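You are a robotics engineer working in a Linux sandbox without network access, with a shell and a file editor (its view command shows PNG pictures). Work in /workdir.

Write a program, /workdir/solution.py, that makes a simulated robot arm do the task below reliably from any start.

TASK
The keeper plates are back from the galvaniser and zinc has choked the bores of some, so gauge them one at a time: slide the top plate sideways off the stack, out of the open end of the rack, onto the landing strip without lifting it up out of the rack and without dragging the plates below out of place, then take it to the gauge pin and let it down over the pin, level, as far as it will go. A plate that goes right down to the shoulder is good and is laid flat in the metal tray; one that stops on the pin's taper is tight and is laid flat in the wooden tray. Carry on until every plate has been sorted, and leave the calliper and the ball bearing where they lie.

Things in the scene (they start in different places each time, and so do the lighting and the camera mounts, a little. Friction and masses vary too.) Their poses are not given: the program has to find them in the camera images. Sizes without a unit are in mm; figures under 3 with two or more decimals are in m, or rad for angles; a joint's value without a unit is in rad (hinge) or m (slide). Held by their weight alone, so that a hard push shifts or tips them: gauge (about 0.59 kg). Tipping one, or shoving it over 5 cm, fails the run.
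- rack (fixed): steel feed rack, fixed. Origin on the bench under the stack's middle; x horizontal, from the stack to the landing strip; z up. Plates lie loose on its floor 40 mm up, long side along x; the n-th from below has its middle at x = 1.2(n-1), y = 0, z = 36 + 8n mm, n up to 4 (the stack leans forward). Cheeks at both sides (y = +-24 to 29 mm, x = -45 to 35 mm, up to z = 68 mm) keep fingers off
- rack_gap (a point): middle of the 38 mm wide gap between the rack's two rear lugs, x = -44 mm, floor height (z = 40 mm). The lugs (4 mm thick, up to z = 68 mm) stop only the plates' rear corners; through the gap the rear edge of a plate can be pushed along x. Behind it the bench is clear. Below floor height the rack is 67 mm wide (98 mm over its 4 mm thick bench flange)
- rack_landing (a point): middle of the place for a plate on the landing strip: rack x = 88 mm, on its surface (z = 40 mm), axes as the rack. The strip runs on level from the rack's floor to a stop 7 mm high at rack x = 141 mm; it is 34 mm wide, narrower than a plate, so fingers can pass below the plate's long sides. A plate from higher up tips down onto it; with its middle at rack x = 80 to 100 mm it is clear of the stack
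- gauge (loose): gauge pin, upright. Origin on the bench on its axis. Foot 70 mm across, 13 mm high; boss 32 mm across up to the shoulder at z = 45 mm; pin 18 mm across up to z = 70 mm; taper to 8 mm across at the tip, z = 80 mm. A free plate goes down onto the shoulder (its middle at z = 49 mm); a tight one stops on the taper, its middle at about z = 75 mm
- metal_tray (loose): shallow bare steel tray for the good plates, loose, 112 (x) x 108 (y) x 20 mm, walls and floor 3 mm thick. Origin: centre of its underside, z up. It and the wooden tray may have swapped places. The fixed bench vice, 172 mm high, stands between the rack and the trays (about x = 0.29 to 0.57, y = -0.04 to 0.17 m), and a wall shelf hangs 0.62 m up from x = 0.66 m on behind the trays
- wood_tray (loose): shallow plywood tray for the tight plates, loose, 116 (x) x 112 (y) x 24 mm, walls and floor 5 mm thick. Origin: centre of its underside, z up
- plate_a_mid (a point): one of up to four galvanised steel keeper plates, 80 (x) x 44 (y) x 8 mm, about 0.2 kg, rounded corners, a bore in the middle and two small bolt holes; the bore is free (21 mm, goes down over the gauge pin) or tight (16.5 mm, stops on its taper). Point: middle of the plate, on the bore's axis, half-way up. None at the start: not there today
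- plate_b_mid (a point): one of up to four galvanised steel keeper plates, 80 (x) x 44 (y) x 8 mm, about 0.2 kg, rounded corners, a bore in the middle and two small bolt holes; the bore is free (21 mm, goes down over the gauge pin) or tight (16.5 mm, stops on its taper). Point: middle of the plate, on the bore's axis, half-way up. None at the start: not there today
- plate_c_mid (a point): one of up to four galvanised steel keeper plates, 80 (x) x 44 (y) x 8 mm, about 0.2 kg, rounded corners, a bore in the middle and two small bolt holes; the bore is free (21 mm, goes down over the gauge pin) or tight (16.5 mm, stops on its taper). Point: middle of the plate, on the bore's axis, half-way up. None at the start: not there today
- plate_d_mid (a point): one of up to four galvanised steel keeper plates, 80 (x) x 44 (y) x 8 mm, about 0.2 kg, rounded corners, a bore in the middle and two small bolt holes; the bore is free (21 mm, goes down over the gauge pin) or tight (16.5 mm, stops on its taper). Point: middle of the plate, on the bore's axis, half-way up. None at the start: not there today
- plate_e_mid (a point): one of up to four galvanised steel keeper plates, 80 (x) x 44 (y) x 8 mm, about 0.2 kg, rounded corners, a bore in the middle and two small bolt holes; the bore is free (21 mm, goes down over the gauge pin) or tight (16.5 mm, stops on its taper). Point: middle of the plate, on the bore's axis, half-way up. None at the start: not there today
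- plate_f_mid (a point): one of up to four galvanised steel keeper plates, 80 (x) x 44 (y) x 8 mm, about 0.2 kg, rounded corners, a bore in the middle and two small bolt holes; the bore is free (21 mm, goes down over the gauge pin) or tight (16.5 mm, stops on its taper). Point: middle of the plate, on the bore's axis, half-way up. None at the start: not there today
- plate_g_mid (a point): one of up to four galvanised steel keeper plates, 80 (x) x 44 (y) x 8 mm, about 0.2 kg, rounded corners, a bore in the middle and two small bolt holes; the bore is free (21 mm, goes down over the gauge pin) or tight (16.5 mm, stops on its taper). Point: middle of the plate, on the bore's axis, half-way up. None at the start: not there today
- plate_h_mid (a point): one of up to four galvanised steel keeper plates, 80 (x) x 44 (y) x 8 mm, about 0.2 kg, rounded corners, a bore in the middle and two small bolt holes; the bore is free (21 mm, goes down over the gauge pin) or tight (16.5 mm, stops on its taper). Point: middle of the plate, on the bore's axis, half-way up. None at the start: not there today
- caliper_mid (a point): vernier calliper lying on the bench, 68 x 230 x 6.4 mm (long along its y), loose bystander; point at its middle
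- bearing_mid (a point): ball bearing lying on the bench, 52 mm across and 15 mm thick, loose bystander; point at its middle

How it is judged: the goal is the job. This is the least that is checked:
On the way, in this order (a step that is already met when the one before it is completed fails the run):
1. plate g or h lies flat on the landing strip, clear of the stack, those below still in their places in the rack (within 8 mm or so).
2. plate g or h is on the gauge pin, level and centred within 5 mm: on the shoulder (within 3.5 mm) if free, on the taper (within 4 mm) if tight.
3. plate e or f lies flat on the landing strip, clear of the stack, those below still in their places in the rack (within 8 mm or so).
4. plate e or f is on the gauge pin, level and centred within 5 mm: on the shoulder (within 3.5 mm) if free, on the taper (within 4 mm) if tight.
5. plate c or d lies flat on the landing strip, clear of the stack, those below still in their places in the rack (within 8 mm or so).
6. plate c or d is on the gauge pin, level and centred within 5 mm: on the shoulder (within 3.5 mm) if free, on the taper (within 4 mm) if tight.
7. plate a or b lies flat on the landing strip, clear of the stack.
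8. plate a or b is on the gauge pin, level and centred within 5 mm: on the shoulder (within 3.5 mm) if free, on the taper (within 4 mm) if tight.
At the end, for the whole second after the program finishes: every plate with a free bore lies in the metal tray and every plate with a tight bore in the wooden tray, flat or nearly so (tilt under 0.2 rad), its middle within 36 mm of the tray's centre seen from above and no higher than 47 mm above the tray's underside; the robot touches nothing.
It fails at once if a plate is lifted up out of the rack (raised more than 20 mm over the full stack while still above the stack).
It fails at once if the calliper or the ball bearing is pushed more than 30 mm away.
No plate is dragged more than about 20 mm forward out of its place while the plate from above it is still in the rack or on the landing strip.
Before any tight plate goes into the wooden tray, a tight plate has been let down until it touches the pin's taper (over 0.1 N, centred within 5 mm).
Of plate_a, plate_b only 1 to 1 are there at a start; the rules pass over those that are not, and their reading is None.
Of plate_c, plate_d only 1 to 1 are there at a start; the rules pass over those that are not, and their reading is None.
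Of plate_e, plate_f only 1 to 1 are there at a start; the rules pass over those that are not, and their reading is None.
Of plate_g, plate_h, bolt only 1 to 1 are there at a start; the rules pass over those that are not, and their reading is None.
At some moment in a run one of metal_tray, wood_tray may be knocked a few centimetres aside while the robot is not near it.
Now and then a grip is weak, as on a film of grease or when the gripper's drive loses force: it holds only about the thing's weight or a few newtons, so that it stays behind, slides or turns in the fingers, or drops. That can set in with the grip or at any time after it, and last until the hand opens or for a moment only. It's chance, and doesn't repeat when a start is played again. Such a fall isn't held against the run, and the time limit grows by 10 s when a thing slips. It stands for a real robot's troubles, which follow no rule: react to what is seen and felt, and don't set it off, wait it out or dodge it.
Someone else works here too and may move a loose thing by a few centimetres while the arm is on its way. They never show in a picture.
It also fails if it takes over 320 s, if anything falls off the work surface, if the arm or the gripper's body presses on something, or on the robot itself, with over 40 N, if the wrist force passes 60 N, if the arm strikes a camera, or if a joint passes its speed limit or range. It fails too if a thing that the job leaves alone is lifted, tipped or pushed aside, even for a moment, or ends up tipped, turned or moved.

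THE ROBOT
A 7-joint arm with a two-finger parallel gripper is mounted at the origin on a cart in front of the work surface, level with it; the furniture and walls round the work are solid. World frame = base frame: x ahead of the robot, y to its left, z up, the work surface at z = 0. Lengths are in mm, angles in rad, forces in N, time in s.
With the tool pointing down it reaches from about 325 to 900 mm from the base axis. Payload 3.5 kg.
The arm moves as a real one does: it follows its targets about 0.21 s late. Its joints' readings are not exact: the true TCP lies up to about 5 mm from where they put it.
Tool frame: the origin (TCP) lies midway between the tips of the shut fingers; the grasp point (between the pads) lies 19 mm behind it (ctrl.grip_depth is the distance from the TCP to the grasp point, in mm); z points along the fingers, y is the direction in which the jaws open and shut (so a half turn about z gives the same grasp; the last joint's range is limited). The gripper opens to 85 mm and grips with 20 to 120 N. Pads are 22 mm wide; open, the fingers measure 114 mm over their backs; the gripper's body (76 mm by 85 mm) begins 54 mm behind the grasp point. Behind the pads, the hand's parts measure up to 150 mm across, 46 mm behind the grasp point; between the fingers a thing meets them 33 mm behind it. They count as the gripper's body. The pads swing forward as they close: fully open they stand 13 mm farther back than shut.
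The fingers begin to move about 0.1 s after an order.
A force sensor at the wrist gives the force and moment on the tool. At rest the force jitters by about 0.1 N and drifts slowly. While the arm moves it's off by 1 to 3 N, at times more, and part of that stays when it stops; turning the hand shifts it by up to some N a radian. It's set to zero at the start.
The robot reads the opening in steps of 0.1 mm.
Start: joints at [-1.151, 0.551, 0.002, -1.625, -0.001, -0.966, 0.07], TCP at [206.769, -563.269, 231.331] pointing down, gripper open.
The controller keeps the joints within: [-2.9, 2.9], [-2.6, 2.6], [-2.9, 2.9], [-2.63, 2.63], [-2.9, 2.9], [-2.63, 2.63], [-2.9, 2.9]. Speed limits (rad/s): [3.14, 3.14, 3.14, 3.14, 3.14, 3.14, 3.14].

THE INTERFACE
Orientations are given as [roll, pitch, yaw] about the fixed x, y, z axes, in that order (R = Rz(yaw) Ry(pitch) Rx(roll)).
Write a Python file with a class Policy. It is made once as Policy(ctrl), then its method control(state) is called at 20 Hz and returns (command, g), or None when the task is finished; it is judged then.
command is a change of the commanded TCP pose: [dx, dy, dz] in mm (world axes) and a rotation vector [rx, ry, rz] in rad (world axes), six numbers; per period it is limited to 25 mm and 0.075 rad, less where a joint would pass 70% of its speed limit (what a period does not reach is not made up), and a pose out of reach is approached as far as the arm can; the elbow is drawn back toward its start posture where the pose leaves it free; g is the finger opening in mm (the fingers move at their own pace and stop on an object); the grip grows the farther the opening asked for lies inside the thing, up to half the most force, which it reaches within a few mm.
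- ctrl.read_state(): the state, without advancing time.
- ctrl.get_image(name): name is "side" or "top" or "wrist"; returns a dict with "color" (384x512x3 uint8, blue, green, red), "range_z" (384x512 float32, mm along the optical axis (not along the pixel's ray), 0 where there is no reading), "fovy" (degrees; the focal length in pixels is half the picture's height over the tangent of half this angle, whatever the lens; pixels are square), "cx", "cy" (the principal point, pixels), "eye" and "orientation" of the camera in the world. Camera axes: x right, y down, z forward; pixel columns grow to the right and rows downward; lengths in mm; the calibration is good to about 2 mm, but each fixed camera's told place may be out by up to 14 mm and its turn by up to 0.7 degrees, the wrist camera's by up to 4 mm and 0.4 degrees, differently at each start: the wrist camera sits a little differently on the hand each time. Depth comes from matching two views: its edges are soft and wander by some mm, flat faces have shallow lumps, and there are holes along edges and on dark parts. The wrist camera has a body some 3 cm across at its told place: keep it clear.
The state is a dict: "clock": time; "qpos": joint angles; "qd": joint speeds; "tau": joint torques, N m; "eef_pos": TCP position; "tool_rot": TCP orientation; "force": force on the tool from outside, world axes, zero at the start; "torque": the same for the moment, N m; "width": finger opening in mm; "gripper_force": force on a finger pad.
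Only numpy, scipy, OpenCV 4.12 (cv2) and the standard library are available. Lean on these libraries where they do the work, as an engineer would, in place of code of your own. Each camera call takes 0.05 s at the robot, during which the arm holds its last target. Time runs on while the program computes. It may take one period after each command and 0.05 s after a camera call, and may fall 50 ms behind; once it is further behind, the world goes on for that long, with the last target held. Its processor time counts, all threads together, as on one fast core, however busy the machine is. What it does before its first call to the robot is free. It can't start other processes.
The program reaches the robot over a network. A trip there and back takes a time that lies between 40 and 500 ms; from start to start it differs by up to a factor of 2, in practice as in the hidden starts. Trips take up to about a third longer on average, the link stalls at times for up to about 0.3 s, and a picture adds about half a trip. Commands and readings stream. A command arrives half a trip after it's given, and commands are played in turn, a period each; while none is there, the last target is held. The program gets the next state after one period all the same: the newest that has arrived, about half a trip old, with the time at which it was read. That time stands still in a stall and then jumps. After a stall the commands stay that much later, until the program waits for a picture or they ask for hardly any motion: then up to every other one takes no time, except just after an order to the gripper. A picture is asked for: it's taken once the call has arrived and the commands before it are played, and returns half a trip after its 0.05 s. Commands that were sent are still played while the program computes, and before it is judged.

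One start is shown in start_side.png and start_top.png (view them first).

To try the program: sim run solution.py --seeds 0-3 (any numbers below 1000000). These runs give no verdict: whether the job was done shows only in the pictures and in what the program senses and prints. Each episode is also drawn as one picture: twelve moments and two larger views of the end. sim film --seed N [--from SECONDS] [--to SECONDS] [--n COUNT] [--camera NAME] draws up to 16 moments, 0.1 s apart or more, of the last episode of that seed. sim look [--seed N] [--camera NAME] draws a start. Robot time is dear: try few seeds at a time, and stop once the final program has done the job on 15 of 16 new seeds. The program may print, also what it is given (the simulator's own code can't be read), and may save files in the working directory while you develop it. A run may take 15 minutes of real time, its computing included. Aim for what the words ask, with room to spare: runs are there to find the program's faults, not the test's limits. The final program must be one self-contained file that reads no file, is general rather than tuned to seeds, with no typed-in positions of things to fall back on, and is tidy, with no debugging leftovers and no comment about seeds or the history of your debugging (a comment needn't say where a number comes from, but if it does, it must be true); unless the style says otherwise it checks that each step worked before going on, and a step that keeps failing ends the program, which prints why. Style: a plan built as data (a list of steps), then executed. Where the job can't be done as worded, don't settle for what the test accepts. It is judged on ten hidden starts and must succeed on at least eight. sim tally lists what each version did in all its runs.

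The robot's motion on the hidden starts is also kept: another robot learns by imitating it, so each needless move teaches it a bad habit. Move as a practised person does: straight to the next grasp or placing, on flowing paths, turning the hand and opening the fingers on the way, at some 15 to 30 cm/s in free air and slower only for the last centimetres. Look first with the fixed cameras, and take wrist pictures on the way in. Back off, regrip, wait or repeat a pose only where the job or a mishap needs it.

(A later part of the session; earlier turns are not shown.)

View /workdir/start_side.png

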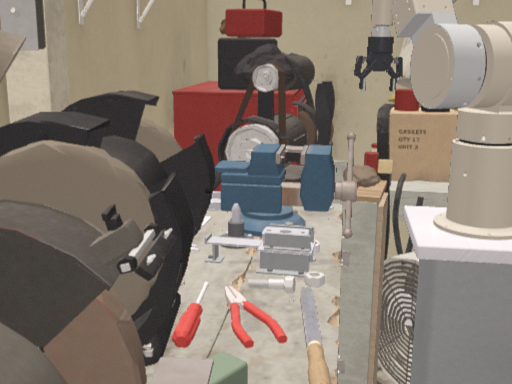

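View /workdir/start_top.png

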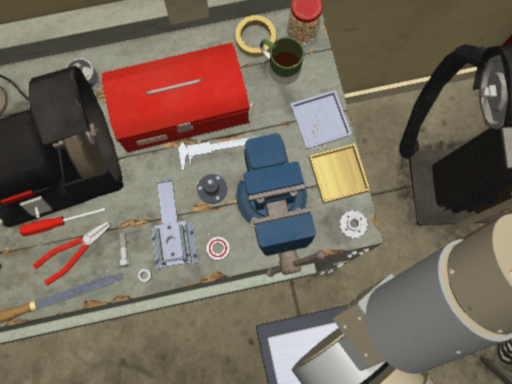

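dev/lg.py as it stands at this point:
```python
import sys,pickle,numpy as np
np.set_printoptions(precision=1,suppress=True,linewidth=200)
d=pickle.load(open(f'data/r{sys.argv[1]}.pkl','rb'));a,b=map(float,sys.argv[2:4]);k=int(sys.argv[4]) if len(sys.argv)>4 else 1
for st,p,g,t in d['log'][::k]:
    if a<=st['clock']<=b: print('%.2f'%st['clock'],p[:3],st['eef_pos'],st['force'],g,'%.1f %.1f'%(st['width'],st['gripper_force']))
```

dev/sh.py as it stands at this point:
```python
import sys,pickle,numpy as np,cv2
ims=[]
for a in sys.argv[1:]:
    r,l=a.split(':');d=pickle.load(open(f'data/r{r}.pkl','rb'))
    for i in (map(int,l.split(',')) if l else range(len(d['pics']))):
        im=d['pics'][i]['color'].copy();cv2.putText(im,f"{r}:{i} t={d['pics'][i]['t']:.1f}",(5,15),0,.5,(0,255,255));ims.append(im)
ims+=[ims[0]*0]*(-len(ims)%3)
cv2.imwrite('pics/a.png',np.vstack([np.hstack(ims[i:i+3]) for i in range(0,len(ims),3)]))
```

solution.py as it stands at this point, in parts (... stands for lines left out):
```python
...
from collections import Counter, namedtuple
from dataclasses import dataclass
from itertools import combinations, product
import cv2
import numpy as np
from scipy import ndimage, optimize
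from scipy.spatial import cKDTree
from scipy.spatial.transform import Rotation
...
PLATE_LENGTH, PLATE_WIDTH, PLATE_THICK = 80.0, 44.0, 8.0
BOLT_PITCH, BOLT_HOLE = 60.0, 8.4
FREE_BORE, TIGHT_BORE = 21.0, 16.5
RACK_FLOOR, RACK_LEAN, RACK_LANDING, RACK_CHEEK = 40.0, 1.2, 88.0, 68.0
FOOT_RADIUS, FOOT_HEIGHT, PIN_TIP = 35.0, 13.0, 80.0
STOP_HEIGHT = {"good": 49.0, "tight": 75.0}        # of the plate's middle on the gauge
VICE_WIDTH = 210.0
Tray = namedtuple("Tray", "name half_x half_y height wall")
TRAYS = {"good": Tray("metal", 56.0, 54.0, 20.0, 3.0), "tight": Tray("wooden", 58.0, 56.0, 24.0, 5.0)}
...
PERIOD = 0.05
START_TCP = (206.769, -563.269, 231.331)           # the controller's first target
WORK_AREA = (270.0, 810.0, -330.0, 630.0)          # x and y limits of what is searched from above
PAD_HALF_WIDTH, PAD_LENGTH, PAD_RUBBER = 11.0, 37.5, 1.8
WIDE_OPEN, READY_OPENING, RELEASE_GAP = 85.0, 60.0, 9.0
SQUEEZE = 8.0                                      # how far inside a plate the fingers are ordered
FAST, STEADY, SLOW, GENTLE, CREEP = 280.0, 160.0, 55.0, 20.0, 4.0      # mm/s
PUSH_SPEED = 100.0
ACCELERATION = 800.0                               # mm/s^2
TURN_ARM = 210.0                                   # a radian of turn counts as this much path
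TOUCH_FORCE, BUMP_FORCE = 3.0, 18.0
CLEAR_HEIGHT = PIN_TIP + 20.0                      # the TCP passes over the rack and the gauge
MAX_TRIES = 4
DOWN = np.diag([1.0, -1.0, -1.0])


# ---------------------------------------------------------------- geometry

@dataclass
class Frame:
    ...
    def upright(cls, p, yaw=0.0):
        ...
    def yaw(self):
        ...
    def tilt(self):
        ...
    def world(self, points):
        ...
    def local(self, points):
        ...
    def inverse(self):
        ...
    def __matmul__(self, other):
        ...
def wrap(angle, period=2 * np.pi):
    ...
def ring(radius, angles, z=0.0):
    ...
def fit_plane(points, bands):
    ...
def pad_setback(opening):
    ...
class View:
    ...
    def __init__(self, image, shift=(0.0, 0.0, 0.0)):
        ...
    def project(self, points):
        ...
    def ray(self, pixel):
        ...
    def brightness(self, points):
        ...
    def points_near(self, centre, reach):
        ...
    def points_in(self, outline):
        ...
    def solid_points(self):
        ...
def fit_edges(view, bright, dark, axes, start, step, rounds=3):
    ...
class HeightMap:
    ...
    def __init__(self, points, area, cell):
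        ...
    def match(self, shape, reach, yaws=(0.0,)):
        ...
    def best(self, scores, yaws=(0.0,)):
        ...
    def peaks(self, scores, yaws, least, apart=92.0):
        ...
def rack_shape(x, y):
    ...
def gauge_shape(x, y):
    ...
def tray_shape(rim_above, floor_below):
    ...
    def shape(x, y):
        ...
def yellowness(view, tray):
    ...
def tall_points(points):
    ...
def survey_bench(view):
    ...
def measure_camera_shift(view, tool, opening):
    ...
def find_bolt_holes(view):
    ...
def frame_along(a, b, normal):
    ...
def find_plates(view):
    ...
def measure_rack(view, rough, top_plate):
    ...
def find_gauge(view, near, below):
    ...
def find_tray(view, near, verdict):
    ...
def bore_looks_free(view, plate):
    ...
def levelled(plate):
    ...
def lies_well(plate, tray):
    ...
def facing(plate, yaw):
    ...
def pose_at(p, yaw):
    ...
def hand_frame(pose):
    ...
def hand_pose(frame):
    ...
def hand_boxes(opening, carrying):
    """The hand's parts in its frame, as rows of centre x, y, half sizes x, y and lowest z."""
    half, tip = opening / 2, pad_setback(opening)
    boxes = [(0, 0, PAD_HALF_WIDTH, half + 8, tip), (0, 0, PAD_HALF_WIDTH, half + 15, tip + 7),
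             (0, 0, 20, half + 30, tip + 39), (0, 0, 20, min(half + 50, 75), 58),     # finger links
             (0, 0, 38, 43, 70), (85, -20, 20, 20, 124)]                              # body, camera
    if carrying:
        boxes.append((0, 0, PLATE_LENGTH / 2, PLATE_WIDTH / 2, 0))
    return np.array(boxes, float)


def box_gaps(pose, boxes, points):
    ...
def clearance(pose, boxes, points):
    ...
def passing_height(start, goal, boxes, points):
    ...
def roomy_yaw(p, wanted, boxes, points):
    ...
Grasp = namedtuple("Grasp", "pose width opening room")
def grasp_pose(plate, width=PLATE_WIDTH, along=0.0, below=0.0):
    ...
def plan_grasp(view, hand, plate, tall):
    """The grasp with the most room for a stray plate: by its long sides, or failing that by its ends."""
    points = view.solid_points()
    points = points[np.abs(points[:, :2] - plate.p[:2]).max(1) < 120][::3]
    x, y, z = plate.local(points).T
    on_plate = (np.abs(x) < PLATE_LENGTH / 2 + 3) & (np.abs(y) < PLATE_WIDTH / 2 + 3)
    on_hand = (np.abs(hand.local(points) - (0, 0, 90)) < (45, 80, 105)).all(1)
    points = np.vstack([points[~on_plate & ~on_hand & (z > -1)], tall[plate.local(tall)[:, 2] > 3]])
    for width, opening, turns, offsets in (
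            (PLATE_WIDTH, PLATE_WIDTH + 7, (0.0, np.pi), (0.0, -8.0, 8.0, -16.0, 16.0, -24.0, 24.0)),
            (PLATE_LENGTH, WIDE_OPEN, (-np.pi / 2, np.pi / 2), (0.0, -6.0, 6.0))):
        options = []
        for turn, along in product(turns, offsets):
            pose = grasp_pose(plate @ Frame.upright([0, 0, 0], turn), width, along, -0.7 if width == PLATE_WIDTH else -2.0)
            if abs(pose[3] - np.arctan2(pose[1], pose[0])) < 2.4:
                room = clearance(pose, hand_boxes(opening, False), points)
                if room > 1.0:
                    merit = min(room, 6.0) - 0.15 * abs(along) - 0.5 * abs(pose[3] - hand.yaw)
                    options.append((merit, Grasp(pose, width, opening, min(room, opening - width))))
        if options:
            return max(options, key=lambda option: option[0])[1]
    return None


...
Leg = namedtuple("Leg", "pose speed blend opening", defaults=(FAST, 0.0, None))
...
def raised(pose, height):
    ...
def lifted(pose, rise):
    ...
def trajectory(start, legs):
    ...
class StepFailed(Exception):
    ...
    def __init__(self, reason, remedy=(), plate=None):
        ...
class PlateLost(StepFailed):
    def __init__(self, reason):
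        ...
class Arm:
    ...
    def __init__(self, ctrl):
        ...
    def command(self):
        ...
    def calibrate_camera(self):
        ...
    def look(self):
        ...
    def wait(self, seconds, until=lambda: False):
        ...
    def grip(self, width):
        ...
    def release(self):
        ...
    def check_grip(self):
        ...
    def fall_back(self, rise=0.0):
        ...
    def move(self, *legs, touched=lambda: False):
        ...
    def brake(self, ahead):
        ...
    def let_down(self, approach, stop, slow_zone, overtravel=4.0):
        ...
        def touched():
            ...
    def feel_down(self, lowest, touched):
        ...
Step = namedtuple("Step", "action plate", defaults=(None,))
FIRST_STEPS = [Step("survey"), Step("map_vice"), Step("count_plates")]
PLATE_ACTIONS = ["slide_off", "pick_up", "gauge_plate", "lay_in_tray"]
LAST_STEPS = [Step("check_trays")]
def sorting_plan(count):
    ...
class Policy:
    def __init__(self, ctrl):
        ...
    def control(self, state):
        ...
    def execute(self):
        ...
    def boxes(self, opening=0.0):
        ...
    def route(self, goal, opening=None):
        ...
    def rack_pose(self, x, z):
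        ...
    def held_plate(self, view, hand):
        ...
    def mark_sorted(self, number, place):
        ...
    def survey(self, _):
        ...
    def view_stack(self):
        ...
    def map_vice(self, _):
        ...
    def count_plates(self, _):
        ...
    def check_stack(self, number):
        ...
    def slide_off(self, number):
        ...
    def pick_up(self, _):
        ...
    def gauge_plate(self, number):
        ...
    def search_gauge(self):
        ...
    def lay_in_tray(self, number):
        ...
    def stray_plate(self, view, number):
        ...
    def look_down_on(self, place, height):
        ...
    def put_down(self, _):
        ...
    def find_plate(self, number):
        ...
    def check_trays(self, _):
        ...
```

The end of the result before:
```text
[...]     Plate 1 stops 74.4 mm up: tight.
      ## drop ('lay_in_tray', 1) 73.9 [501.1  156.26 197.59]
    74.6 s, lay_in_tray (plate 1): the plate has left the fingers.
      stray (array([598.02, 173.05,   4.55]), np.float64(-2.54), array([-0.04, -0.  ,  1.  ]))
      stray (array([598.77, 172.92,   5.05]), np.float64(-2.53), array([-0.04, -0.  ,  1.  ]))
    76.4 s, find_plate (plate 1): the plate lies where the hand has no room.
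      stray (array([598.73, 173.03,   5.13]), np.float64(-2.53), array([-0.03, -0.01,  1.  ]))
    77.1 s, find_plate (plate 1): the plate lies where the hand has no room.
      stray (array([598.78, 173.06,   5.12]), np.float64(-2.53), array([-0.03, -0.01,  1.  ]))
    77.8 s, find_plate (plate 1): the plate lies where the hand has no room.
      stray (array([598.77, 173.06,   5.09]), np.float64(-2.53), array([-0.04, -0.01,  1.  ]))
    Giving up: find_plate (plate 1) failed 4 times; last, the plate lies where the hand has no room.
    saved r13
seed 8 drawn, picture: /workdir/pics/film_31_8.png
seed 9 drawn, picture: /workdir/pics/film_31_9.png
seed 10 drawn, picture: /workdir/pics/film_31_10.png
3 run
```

```bash
cd /workdir; python3 dev/sh.py 12:-2,-6 14:-2,-6 13:-2,-6; python3 dev/lg.py 13 9.7 10.6
```

View /workdir/pics/a.png

```text
9.72 [481.9 309.6  34.3] [481.8 309.3  35. ] [-0.  -0.1 -0. ] 36.0 48.1 0.0
9.77 [481.9 309.6  34.3] [481.7 309.3  34.9] [-0.2 -0.3 -0. ] 36.0 44.6 0.0
9.81 [481.9 309.6  35.7] [481.8 309.4  35. ] [-1.3 -1.  -1.1] 36.0 43.4 17.7
9.86 [481.9 309.6  38.1] [482.3 309.7  35.3] [-0.4  0.4  1.5] 36.0 42.2 57.1
9.92 [481.9 309.6  42.7] [482.3 309.8  35.3] [-1.6 -0.2  7.2] 36.0 42.1 60.8
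9.97 [481.9 309.6  49.2] [482.3 309.8  35.3] [-1.5 -0.4  7.2] 36.0 42.1 60.7
10.02 [481.9 309.6  57.5] [482.3 309.8  35.3] [-1.1 -0.2  4.3] 36.0 42.1 60.4
10.07 [481.9 309.6  67.7] [482.3 309.7  35.3] [ 0.5 -0.1 -1.3] 36.0 42.1 60.0
10.11 [481.9 309.4  77.2] [481.2 309.2  35.6] [-0.9 -0.7 -2.8] 36.0 43.1 32.1
10.16 [482.  308.2  84.8] [480.2 308.7  37.7] [-0.7 -0.4 -2.2] 36.0 43.6 10.7
10.21 [482.2 306.1  90.6] [480.4 308.7  42.2] [-0.3 -0.1 -1.6] 36.0 43.6 5.6
10.27 [482.4 303.6  94.3] [481.  308.8  49.9] [-1.1 -1.1 -0.3] 53.0 37.2 0.0
10.31 [482.6 300.9  96.6] [481.5 309.1  56.8] [-0.3 -0.7 -0.8] 53.0 36.1 0.0
10.37 [482.8 298.6  98.1] [482.3 309.6  67.5] [ 1.4 -0.6 -0.2] 53.0 36.0 0.0
10.42 [483.  296.4  98.8] [482.9 309.7  76.1] [ 1.  -0.6 -0.4] 53.0 36.0 0.0
10.47 [483.1 295.1  99.3] [483.1 308.7  83.4] [ 0.6 -1.1  0.2] 53.0 40.7 0.0
10.52 [483.2 294.6  99.4] [483.6 306.7  89.1] [ 0.1 -1.1  0.6] 53.0 48.0 0.0
10.57 [483.2 294.6  99.4] [484.2 304.4  93.2] [ 0.8 -0.7 -0.1] 60.0 52.7 0.0
```

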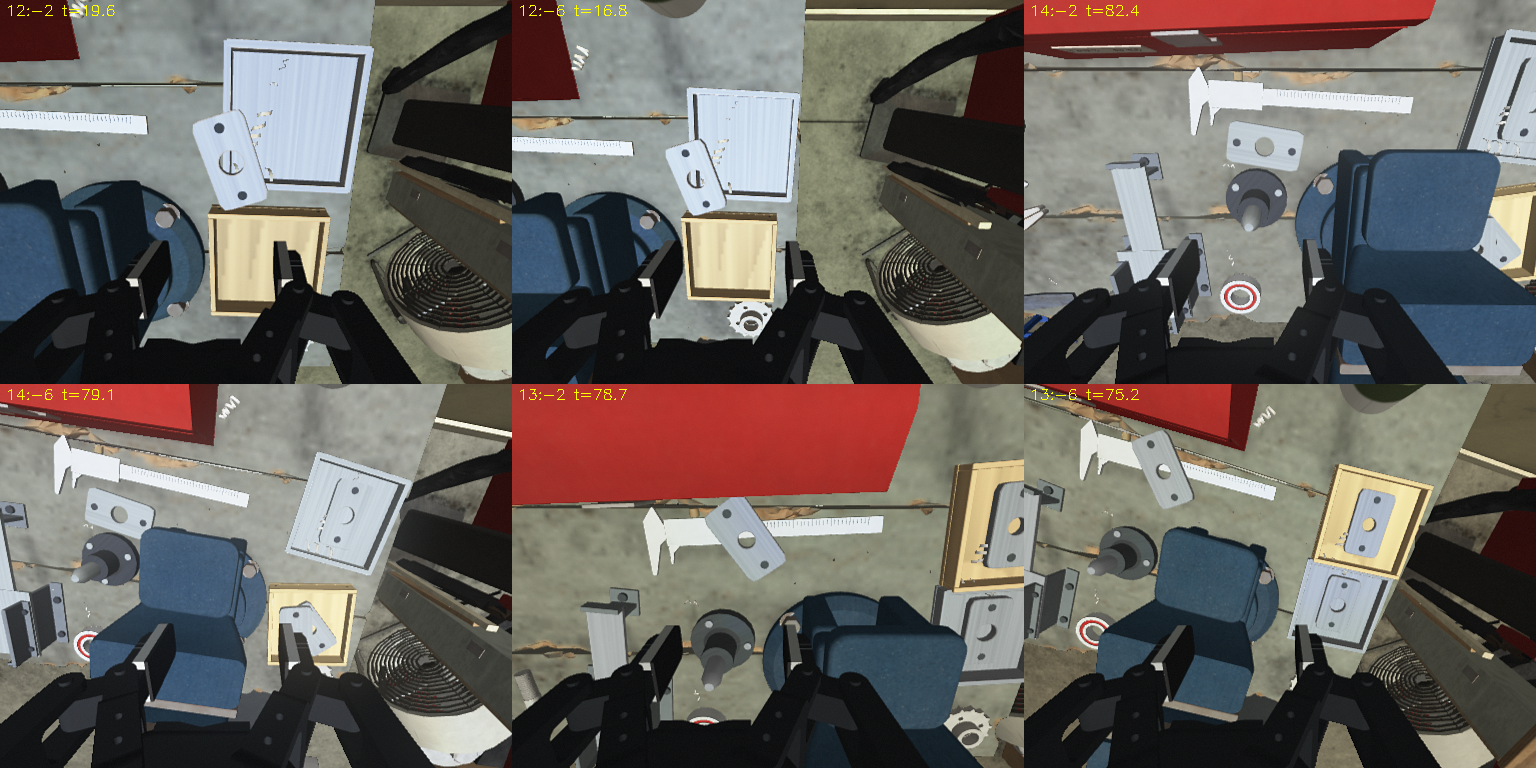

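```bash
cd /workdir; python3 - <<'E'
s=open('solution.py').read()
def R(a,b):
    global s
    assert s.count(a)==1,a
    s=s.replace(a,b)
def RB(a,b,new):
    global s
    i=s.index(a);j=s.index(b,i);s=s[:i]+new+s[j:]
RB("    boxes = [(0, 0, PAD_HALF","    if carrying:",'''    pads = [(0, 0, PAD_HALF_WIDTH, half + 8, tip), (0, 0, PAD_HALF_WIDTH, half + 15, tip + 7)]
    links = [(0, 0, 15, min(half + out, 75), z) for out, z in ((31, tip + 39), (37, 56), (42, 72), (49, 86))]
    boxes = pads + links + [(0, 0, 20, half + 20, tip + 39), (0, 0, 38, 43, 72)] + [CAMERA_BOX]
''')
R("DOWN = np.diag","CAMERA_BOX = (85, -20, 20, 20, 124)                # as in hand_boxes\nDOWN = np.diag")
R("pose[0])) < 2.4:","pose[0])) < 2.6:")
R('''np.inf)
                return
''','''np.inf)
                if plate.tilt > 0.05 or x < RACK_LANDING - 8:
                    print(f"Plate {number} has not cleared the stack; setting it down farther along the strip.")
                    self.plan[:0] = [Step(action, number) for action in ("pick_up", "put_down", "find_plate")]
                return
''')
open('solution.py','w').write(s)
E
python3 - <<'E'
import pickle,glob
from solution import *
np.set_printoptions(precision=1,suppress=True,linewidth=200)
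for r,near in ((12,(564,-38)),(14,(552,193)),(13,(598,173)),(10,(471,293)),(11,(541,113)),(9,(484,277))):
    d=pickle.load(open(f'data/r{r}.pkl','rb'));M=Frame(*d['mount']);v=View(d['pics'][-2],d['shift']);h=v.camera@M.inverse()@Frame(np.zeros(3),DOWN)
    p=min(find_plates(v),key=lambda p:np.linalg.norm(p.p[:2]-near));print(r,plan_grasp(v,h,levelled(p),d['tall']))
for r in (4,5,6,7,11,13,14):
    d=pickle.load(open(f'data/r{r}.pkl','rb'));rack=Frame.upright(*d['rack']);o=[]
    for p in d['pics'][4:-1]:
        v=View(p,d['shift'])
        if p['eye'][1]<270 or p['eye'][2]>235: continue
        for px,P in find_bolt_holes(v):
            x,y,z=rack.local(P)
            if 15<x<50 and abs(y)<6 and z>44:
                n=round((z-40)/8);ray=v.ray(px);P=v.camera.p+ray*(rack.p[2]+40+8*n-v.camera.p[2])/ray[2]
                o.append((n,round(float(rack.local(P)[0]-30-1.2*(n-1)),1)))
    print(r,'lower plate (n, drag)',o)
E
```

```text
12 Grasp(pose=array([564.7, -38.6,  16.9,   0.3,   0. ,   0. ]), width=44.0, opening=51.0, room=np.float64(4.002303377959444))
14 None
13 None
10 None
11 Grasp(pose=array([541.2, 112.9, 130. ,  -1.4,   0. ,   0. ]), width=44.0, opening=51.0, room=np.float64(1.641531392193862))
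9 None
4 lower plate (n, drag) [(3, 0.0), (2, -0.1), (1, -0.1)]
5 lower plate (n, drag) [(3, -0.6), (2, -0.7), (1, -0.9)]
6 lower plate (n, drag) [(3, 0.2), (2, 0.3), (1, -0.0)]
7 lower plate (n, drag) [(3, 0.4), (2, 0.6), (1, 0.4)]
11 lower plate (n, drag) [(3, -1.2), (3, -1.3), (2, -1.0), (1, -1.1)]
13 lower plate (n, drag) [(2, -0.0), (1, -0.4), (1, -0.5)]
14 lower plate (n, drag) [(3, 1.1), (2, 1.1), (1, 1.0), (1, 0.4)]
```

```bash
cd /workdir; python3 - <<'E'
import pickle,solution
from solution import *
np.set_printoptions(precision=1,suppress=True,linewidth=200)
def cl(pose,boxes,points):
    pts=points[np.abs(points[:, :2] - pose[:2]).max(1) < 170]
    b,a=box_gaps(pose,boxes,points);g=np.hypot(b,a.clip(0));bad=g<1
    print('  ',pose[:4],boxes[0,3],[(k,int(bad[:,k].sum()),pts[bad[:,k]].mean(0)) for k in range(len(boxes)) if bad[:,k].sum()]);return clearance0(pose,boxes,points)
clearance0=solution.clearance;solution.clearance=cl
for r,near in ((14,(552,193)),(9,(484,277))):
    d=pickle.load(open(f'data/r{r}.pkl','rb'));M=Frame(*d['mount']);v=View(d['pics'][-2],d['shift']);h=v.camera@M.inverse()@Frame(np.zeros(3),DOWN)
    p=min(find_plates(v),key=lambda p:np.linalg.norm(p.p[:2]-near));print(r,plan_grasp(v,h,levelled(p),d['tall']))
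E
```

```text
   [552.3 192.9  -3.3  -1.7] 33.5 [(0, 65, array([522.9, 198.3,   9.9], dtype=float32)), (1, 108, array([519.5, 198.7,  10.7], dtype=float32)), (2, 138, array([501.2, 201.7,  53.8], dtype=float32)), (3, 70, array([498.3, 202.2,  70.4], dtype=float32)), (4, 53, array([497.5, 202.6,  73.6], dtype=float32)), (6, 11, array([507.8, 200.6,  41.2], dtype=float32)), (8, 815, array([519. , 105.1, 131.7], dtype=float32))]
   [553.7 200.8  -3.3  -1.7] 33.5 [(0, 56, array([523.8, 204. ,   9.7], dtype=float32)), (1, 105, array([520. , 205.4,  10.6], dtype=float32)), (2, 125, array([501.4, 202.7,  55. ], dtype=float32)), (3, 70, array([498.3, 202.2,  70.4], dtype=float32)), (4, 53, array([497.5, 202.6,  73.6], dtype=float32)), (6, 11, array([507.8, 200.6,  41.2], dtype=float32)), (8, 576, array([520.3, 109. , 131.2], dtype=float32))]
   [551.  185.   -3.3  -1.7] 33.5 [(0, 54, array([521.5, 192.7,   9.9], dtype=float32)), (1, 97, array([517.8, 192.4,  10.8], dtype=float32)), (2, 124, array([501.1, 200.5,  55.1], dtype=float32)), (3, 70, array([498.3, 202.2,  70.4], dtype=float32)), (4, 53, array([497.5, 202.6,  73.6], dtype=float32)), (6, 11, array([507.8, 200.6,  41.2], dtype=float32)), (8, 1077, array([517.3, 100.9, 132.2], dtype=float32))]
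   [555.  208.7  -3.3  -1.7] 33.5 [(0, 34, array([524.2, 208.8,   9.2], dtype=float32)), (1, 74, array([520.1, 211.6,  10.3], dtype=float32)), (2, 71, array([501.8, 206.1,  54.5], dtype=float32)), (3, 36, array([498.6, 204.8,  71.4], dtype=float32)), (4, 29, array([498. , 205. ,  73.6], dtype=float32)), (6, 10, array([508. , 201.2,  41.2], dtype=float32)), (8, 345, array([522.1, 112.8, 130.4], dtype=float32))]
   [549.7 177.1  -3.3  -1.7] 33.5 [(0, 29, array([520.1, 188. ,   9.8], dtype=float32)), (1, 64, array([515.7, 186.2,  10.7], dtype=float32)), (2, 67, array([500.5, 196.9,  53.1], dtype=float32)), (3, 34, array([498. , 199.5,  69.3], dtype=float32)), (4, 24, array([496.9, 199.8,  73.5], dtype=float32)), (6, 9, array([507.7, 199.4,  41.2], dtype=float32)), (8, 1302, array([514.7,  95.6, 133.4], dtype=float32))]
   [556.3 216.6  -3.3  -1.7] 33.5 [(0, 15, array([532.8, 214.9,   8.1], dtype=float32)), (1, 40, array([521.3, 216.4,   9.9], dtype=float32)), (2, 14, array([501.4, 211.8,  42.8], dtype=float32)), (6, 3, array([508.4, 205.3,  41.6], dtype=float32)), (8, 113, array([528.1, 116.1, 128.9], dtype=float32))]
   [548.4 169.2  -3.3  -1.7] 33.5 [(0, 10, array([518.6, 183.5,   8.7], dtype=float32)), (1, 32, array([513.3, 181.6,  10.5], dtype=float32)), (2, 13, array([498.8, 191.5,  42.8], dtype=float32)), (6, 2, array([506.1, 195.3,  40.6], dtype=float32)), (8, 1258, array([511.4,  89.5, 135.4], dtype=float32))]
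   [552.3 192.9  -3.3   1.4] 33.5 [(0, 65, array([522.9, 198.3,   9.9], dtype=float32)), (1, 108, array([519.5, 198.7,  10.7], dtype=float32)), (2, 138, array([501.2, 201.7,  53.8], dtype=float32)), (3, 70, array([498.3, 202.2,  70.4], dtype=float32)), (4, 53, array([497.5, 202.6,  73.6], dtype=float32)), (6, 11, array([507.8, 200.6,  41.2], dtype=float32))]
   [551.  185.   -3.3   1.4] 33.5 [(0, 54, array([521.5, 192.7,   9.9], dtype=float32)), (1, 97, array([517.8, 192.4,  10.8], dtype=float32)), (2, 124, array([501.1, 200.5,  55.1], dtype=float32)), (3, 70, array([498.3, 202.2,  70.4], dtype=float32)), (4, 53, array([497.5, 202.6,  73.6], dtype=float32)), (6, 11, array([507.8, 200.6,  41.2], dtype=float32))]
   [553.7 200.8  -3.3   1.4] 33.5 [(0, 56, array([523.8, 204. ,   9.7], dtype=float32)), (1, 105, array([520. , 205.4,  10.6], dtype=float32)), (2, 125, array([501.4, 202.7,  55. ], dtype=float32)), (3, 70, array([498.3, 202.2,  70.4], dtype=float32)), (4, 53, array([497.5, 202.6,  73.6], dtype=float32)), (6, 11, array([507.8, 200.6,  41.2], dtype=float32))]
   [549.7 177.1  -3.3   1.4] 33.5 [(0, 29, array([520.1, 188. ,   9.8], dtype=float32)), (1, 64, array([515.7, 186.2,  10.7], dtype=float32)), (2, 67, array([500.5, 196.9,  53.1], dtype=float32)), (3, 34, array([498. , 199.5,  69.3], dtype=float32)), (4, 24, array([496.9, 199.8,  73.5], dtype=float32)), (6, 9, array([507.7, 199.4,  41.2], dtype=float32))]
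   [555.  208.7  -3.3   1.4] 33.5 [(0, 34, array([524.2, 208.8,   9.2], dtype=float32)), (1, 74, array([520.1, 211.6,  10.3], dtype=float32)), (2, 71, array([501.8, 206.1,  54.5], dtype=float32)), (3, 36, array([498.6, 204.8,  71.4], dtype=float32)), (4, 29, array([498. , 205. ,  73.6], dtype=float32)), (6, 10, array([508. , 201.2,  41.2], dtype=float32))]
   [548.4 169.2  -3.3   1.4] 33.5 [(0, 10, array([518.6, 183.5,   8.7], dtype=float32)), (1, 32, array([513.3, 181.6,  10.5], dtype=float32)), (2, 13, array([498.8, 191.5,  42.8], dtype=float32)), (6, 2, array([506.1, 195.3,  40.6], dtype=float32))]
   [556.3 216.6  -3.3   1.4] 33.5 [(0, 15, array([532.8, 214.9,   8.1], dtype=float32)), (1, 40, array([521.3, 216.4,   9.9], dtype=float32)), (2, 14, array([501.4, 211.8,  42.8], dtype=float32)), (6, 3, array([508.4, 205.3,  41.6], dtype=float32))]
   [552.3 192.9 -11.   -0.2] 50.5 [(2, 69, array([547.1, 119.7, 110.9], dtype=float32)), (3, 121, array([545.7, 119. , 115. ], dtype=float32)), (4, 121, array([545.7, 119. , 115. ], dtype=float32)), (5, 121, array([545.7, 119. , 115. ], dtype=float32)), (8, 432, array([649.2, 158.8, 114.9], dtype=float32))]
   [546.4 193.9 -11.   -0.2] 50.5 [(2, 42, array([543.3, 120.1, 112.1], dtype=float32)), (3, 76, array([541.2, 119.6, 114.4], dtype=float32)), (4, 76, array([541.2, 119.6, 114.4], dtype=float32)), (5, 76, array([541.2, 119.6, 114.4], dtype=float32)), (8, 142, array([647.1, 166.1, 113.6], dtype=float32))]
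   [558.3 191.9 -11.   -0.2] 50.5 [(2, 80, array([548.6, 119.3, 112.6], dtype=float32)), (3, 137, array([547.9, 118.6, 116.6], dtype=float32)), (4, 137, array([547.9, 118.6, 116.6], dtype=float32)), (5, 137, array([547.9, 118.6, 116.6], dtype=float32)), (8, 500, array([649.7, 156.7, 115.1], dtype=float32))]
14 None
   [485.1 277.1  -3.6   2.8] 33.5 [(0, 68, array([482.5, 274.1,  22.1], dtype=float32)), (1, 232, array([485.7, 279.9,  25.1], dtype=float32)), (2, 309, array([489.5, 283.9,  42.5], dtype=float32)), (3, 101, array([471.5, 219.3,  73.3], dtype=float32)), (4, 105, array([471.1, 218.5,  74.3], dtype=float32)), (6, 155, array([496.7, 315.3,  38.1], dtype=float32))]
   [492.6 274.4  -3.6   2.8] 33.5 [(0, 48, array([484. , 257.7,  15.7], dtype=float32)), (1, 209, array([491.1, 273.1,  23.2], dtype=float32)), (2, 294, array([493.1, 279.9,  42.8], dtype=float32)), (3, 101, array([471.5, 219.3,  73.3], dtype=float32)), (4, 105, array([471.1, 218.5,  74.3], dtype=float32)), (6, 133, array([502.7, 313.7,  38.2], dtype=float32))]
   [477.5 279.8  -3.6   2.8] 33.5 [(0, 78, array([481.7, 292.2,  29.3], dtype=float32)), (1, 230, array([481.3, 288.7,  27.8], dtype=float32)), (2, 265, array([485.9, 294.8,  41.6], dtype=float32)), (3, 62, array([469.7, 220.2,  74.9], dtype=float32)), (4, 66, array([469.5, 219.6,  75.4], dtype=float32)), (6, 167, array([490.6, 316.5,  38.1], dtype=float32))]
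   [500.1 271.7  -3.6   2.8] 33.5 [(0, 26, array([485.4, 245.3,  11. ], dtype=float32)), (1, 169, array([496.9, 267.6,  21.8], dtype=float32)), (2, 271, array([500.8, 282. ,  43.7], dtype=float32)), (3, 101, array([471.5, 219.3,  73.3], dtype=float32)), (4, 105, array([471.1, 218.5,  74.3], dtype=float32)), (6, 112, array([510.4, 311.9,  39. ], dtype=float32))]
   [470.  282.5  -3.6   2.8] 33.5 [(0, 92, array([477.8, 306.7,  35. ], dtype=float32)), (1, 213, array([477.4, 301.1,  32. ], dtype=float32)), (2, 215, array([483. , 313.7,  38.5], dtype=float32)), (6, 170, array([482.2, 318.2,  38.1], dtype=float32))]
   [507.6 269.   -3.6   2.8] 33.5 [(0, 10, array([489.2, 240.5,   9.5], dtype=float32)), (1, 108, array([501.9, 265.4,  21.8], dtype=float32)), (2, 177, array([509.5, 290.9,  41.9], dtype=float32)), (3, 39, array([474.3, 217.8,  70.8], dtype=float32)), (4, 38, array([473.8, 216.6,  72.4], dtype=float32)), (6, 81, array([515.3, 310.6,  39.3], dtype=float32))]
   [462.5 285.2  -3.6   2.8] 33.5 [(0, 100, array([471.8, 314. ,  37.4], dtype=float32)), (1, 199, array([472.3, 312.2,  35.5], dtype=float32)), (2, 195, array([476.5, 324.2,  38. ], dtype=float32)), (6, 183, array([474. , 320.1,  38.1], dtype=float32))]
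   [485.1 277.1  -3.6  -0.3] 33.5 [(0, 68, array([482.5, 274.1,  22.1], dtype=float32)), (1, 232, array([485.7, 279.9,  25.1], dtype=float32)), (2, 309, array([489.5, 283.9,  42.5], dtype=float32)), (3, 101, array([471.5, 219.3,  73.3], dtype=float32)), (4, 105, array([471.1, 218.5,  74.3], dtype=float32)), (6, 155, array([496.7, 315.3,  38.1], dtype=float32))]
   [477.5 279.8  -3.6  -0.3] 33.5 [(0, 78, array([481.7, 292.2,  29.3], dtype=float32)), (1, 230, array([481.3, 288.7,  27.8], dtype=float32)), (2, 265, array([485.9, 294.8,  41.6], dtype=float32)), (3, 62, array([469.7, 220.2,  74.9], dtype=float32)), (4, 66, array([469.5, 219.6,  75.4], dtype=float32)), (6, 167, array([490.6, 316.5,  38.1], dtype=float32))]
   [492.6 274.4  -3.6  -0.3] 33.5 [(0, 48, array([484. , 257.7,  15.7], dtype=float32)), (1, 209, array([491.1, 273.1,  23.2], dtype=float32)), (2, 294, array([493.1, 279.9,  42.8], dtype=float32)), (3, 101, array([471.5, 219.3,  73.3], dtype=float32)), (4, 105, array([471.1, 218.5,  74.3], dtype=float32)), (6, 133, array([502.7, 313.7,  38.2], dtype=float32))]
   [470.  282.5  -3.6  -0.3] 33.5 [(0, 92, array([477.8, 306.7,  35. ], dtype=float32)), (1, 213, array([477.4, 301.1,  32. ], dtype=float32)), (2, 215, array([483. , 313.7,  38.5], dtype=float32)), (6, 170, array([482.2, 318.2,  38.1], dtype=float32))]
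   [500.1 271.7  -3.6  -0.3] 33.5 [(0, 26, array([485.4, 245.3,  11. ], dtype=float32)), (1, 169, array([496.9, 267.6,  21.8], dtype=float32)), (2, 271, array([500.8, 282. ,  43.7], dtype=float32)), (3, 101, array([471.5, 219.3,  73.3], dtype=float32)), (4, 105, array([471.1, 218.5,  74.3], dtype=float32)), (6, 112, array([510.4, 311.9,  39. ], dtype=float32))]
   [462.5 285.2  -3.6  -0.3] 33.5 [(0, 100, array([471.8, 314. ,  37.4], dtype=float32)), (1, 199, array([472.3, 312.2,  35.5], dtype=float32)), (2, 195, array([476.5, 324.2,  38. ], dtype=float32)), (6, 183, array([474. , 320.1,  38.1], dtype=float32))]
   [507.6 269.   -3.6  -0.3] 33.5 [(0, 10, array([489.2, 240.5,   9.5], dtype=float32)), (1, 108, array([501.9, 265.4,  21.8], dtype=float32)), (2, 177, array([509.5, 290.9,  41.9], dtype=float32)), (3, 39, array([474.3, 217.8,  70.8], dtype=float32)), (4, 38, array([473.8, 216.6,  72.4], dtype=float32)), (6, 81, array([515.3, 310.6,  39.3], dtype=float32))]
   [485.1 277.1 -11.3   1.2] 50.5 [(1, 2, array([430.3, 296.8,  37.9], dtype=float32)), (2, 119, array([421.4, 307.6,  54.2], dtype=float32)), (3, 100, array([421.6, 309.3,  58.6], dtype=float32)), (4, 59, array([420.7, 309.8,  62.4], dtype=float32))]
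   [483.  271.5 -11.3   1.2] 50.5 [(1, 2, array([430.3, 296.8,  37.9], dtype=float32)), (2, 70, array([419.3, 304. ,  52.1], dtype=float32)), (3, 53, array([419.5, 305.9,  58.3], dtype=float32)), (4, 27, array([418.3, 305.6,  63.4], dtype=float32))]
   [487.1 282.7 -11.3   1.2] 50.5 [(1, 2, array([430.3, 296.8,  37.9], dtype=float32)), (2, 158, array([422.6, 310.3,  54.8], dtype=float32)), (3, 137, array([422.8, 311.8,  58.8], dtype=float32)), (4, 85, array([422.2, 312.5,  62.1], dtype=float32))]
   [485.1 277.1 -11.3  -1.9] 50.5 [(1, 2, array([430.3, 296.8,  37.9], dtype=float32)), (2, 119, array([421.4, 307.6,  54.2], dtype=float32)), (3, 100, array([421.6, 309.3,  58.6], dtype=float32)), (4, 59, array([420.7, 309.8,  62.4], dtype=float32))]
   [487.1 282.7 -11.3  -1.9] 50.5 [(1, 2, array([430.3, 296.8,  37.9], dtype=float32)), (2, 158, array([422.6, 310.3,  54.8], dtype=float32)), (3, 137, array([422.8, 311.8,  58.8], dtype=float32)), (4, 85, array([422.2, 312.5,  62.1], dtype=float32))]
   [483.  271.5 -11.3  -1.9] 50.5 [(1, 2, array([430.3, 296.8,  37.9], dtype=float32)), (2, 70, array([419.3, 304. ,  52.1], dtype=float32)), (3, 53, array([419.5, 305.9,  58.3], dtype=float32)), (4, 27, array([418.3, 305.6,  63.4], dtype=float32))]
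9 None
```

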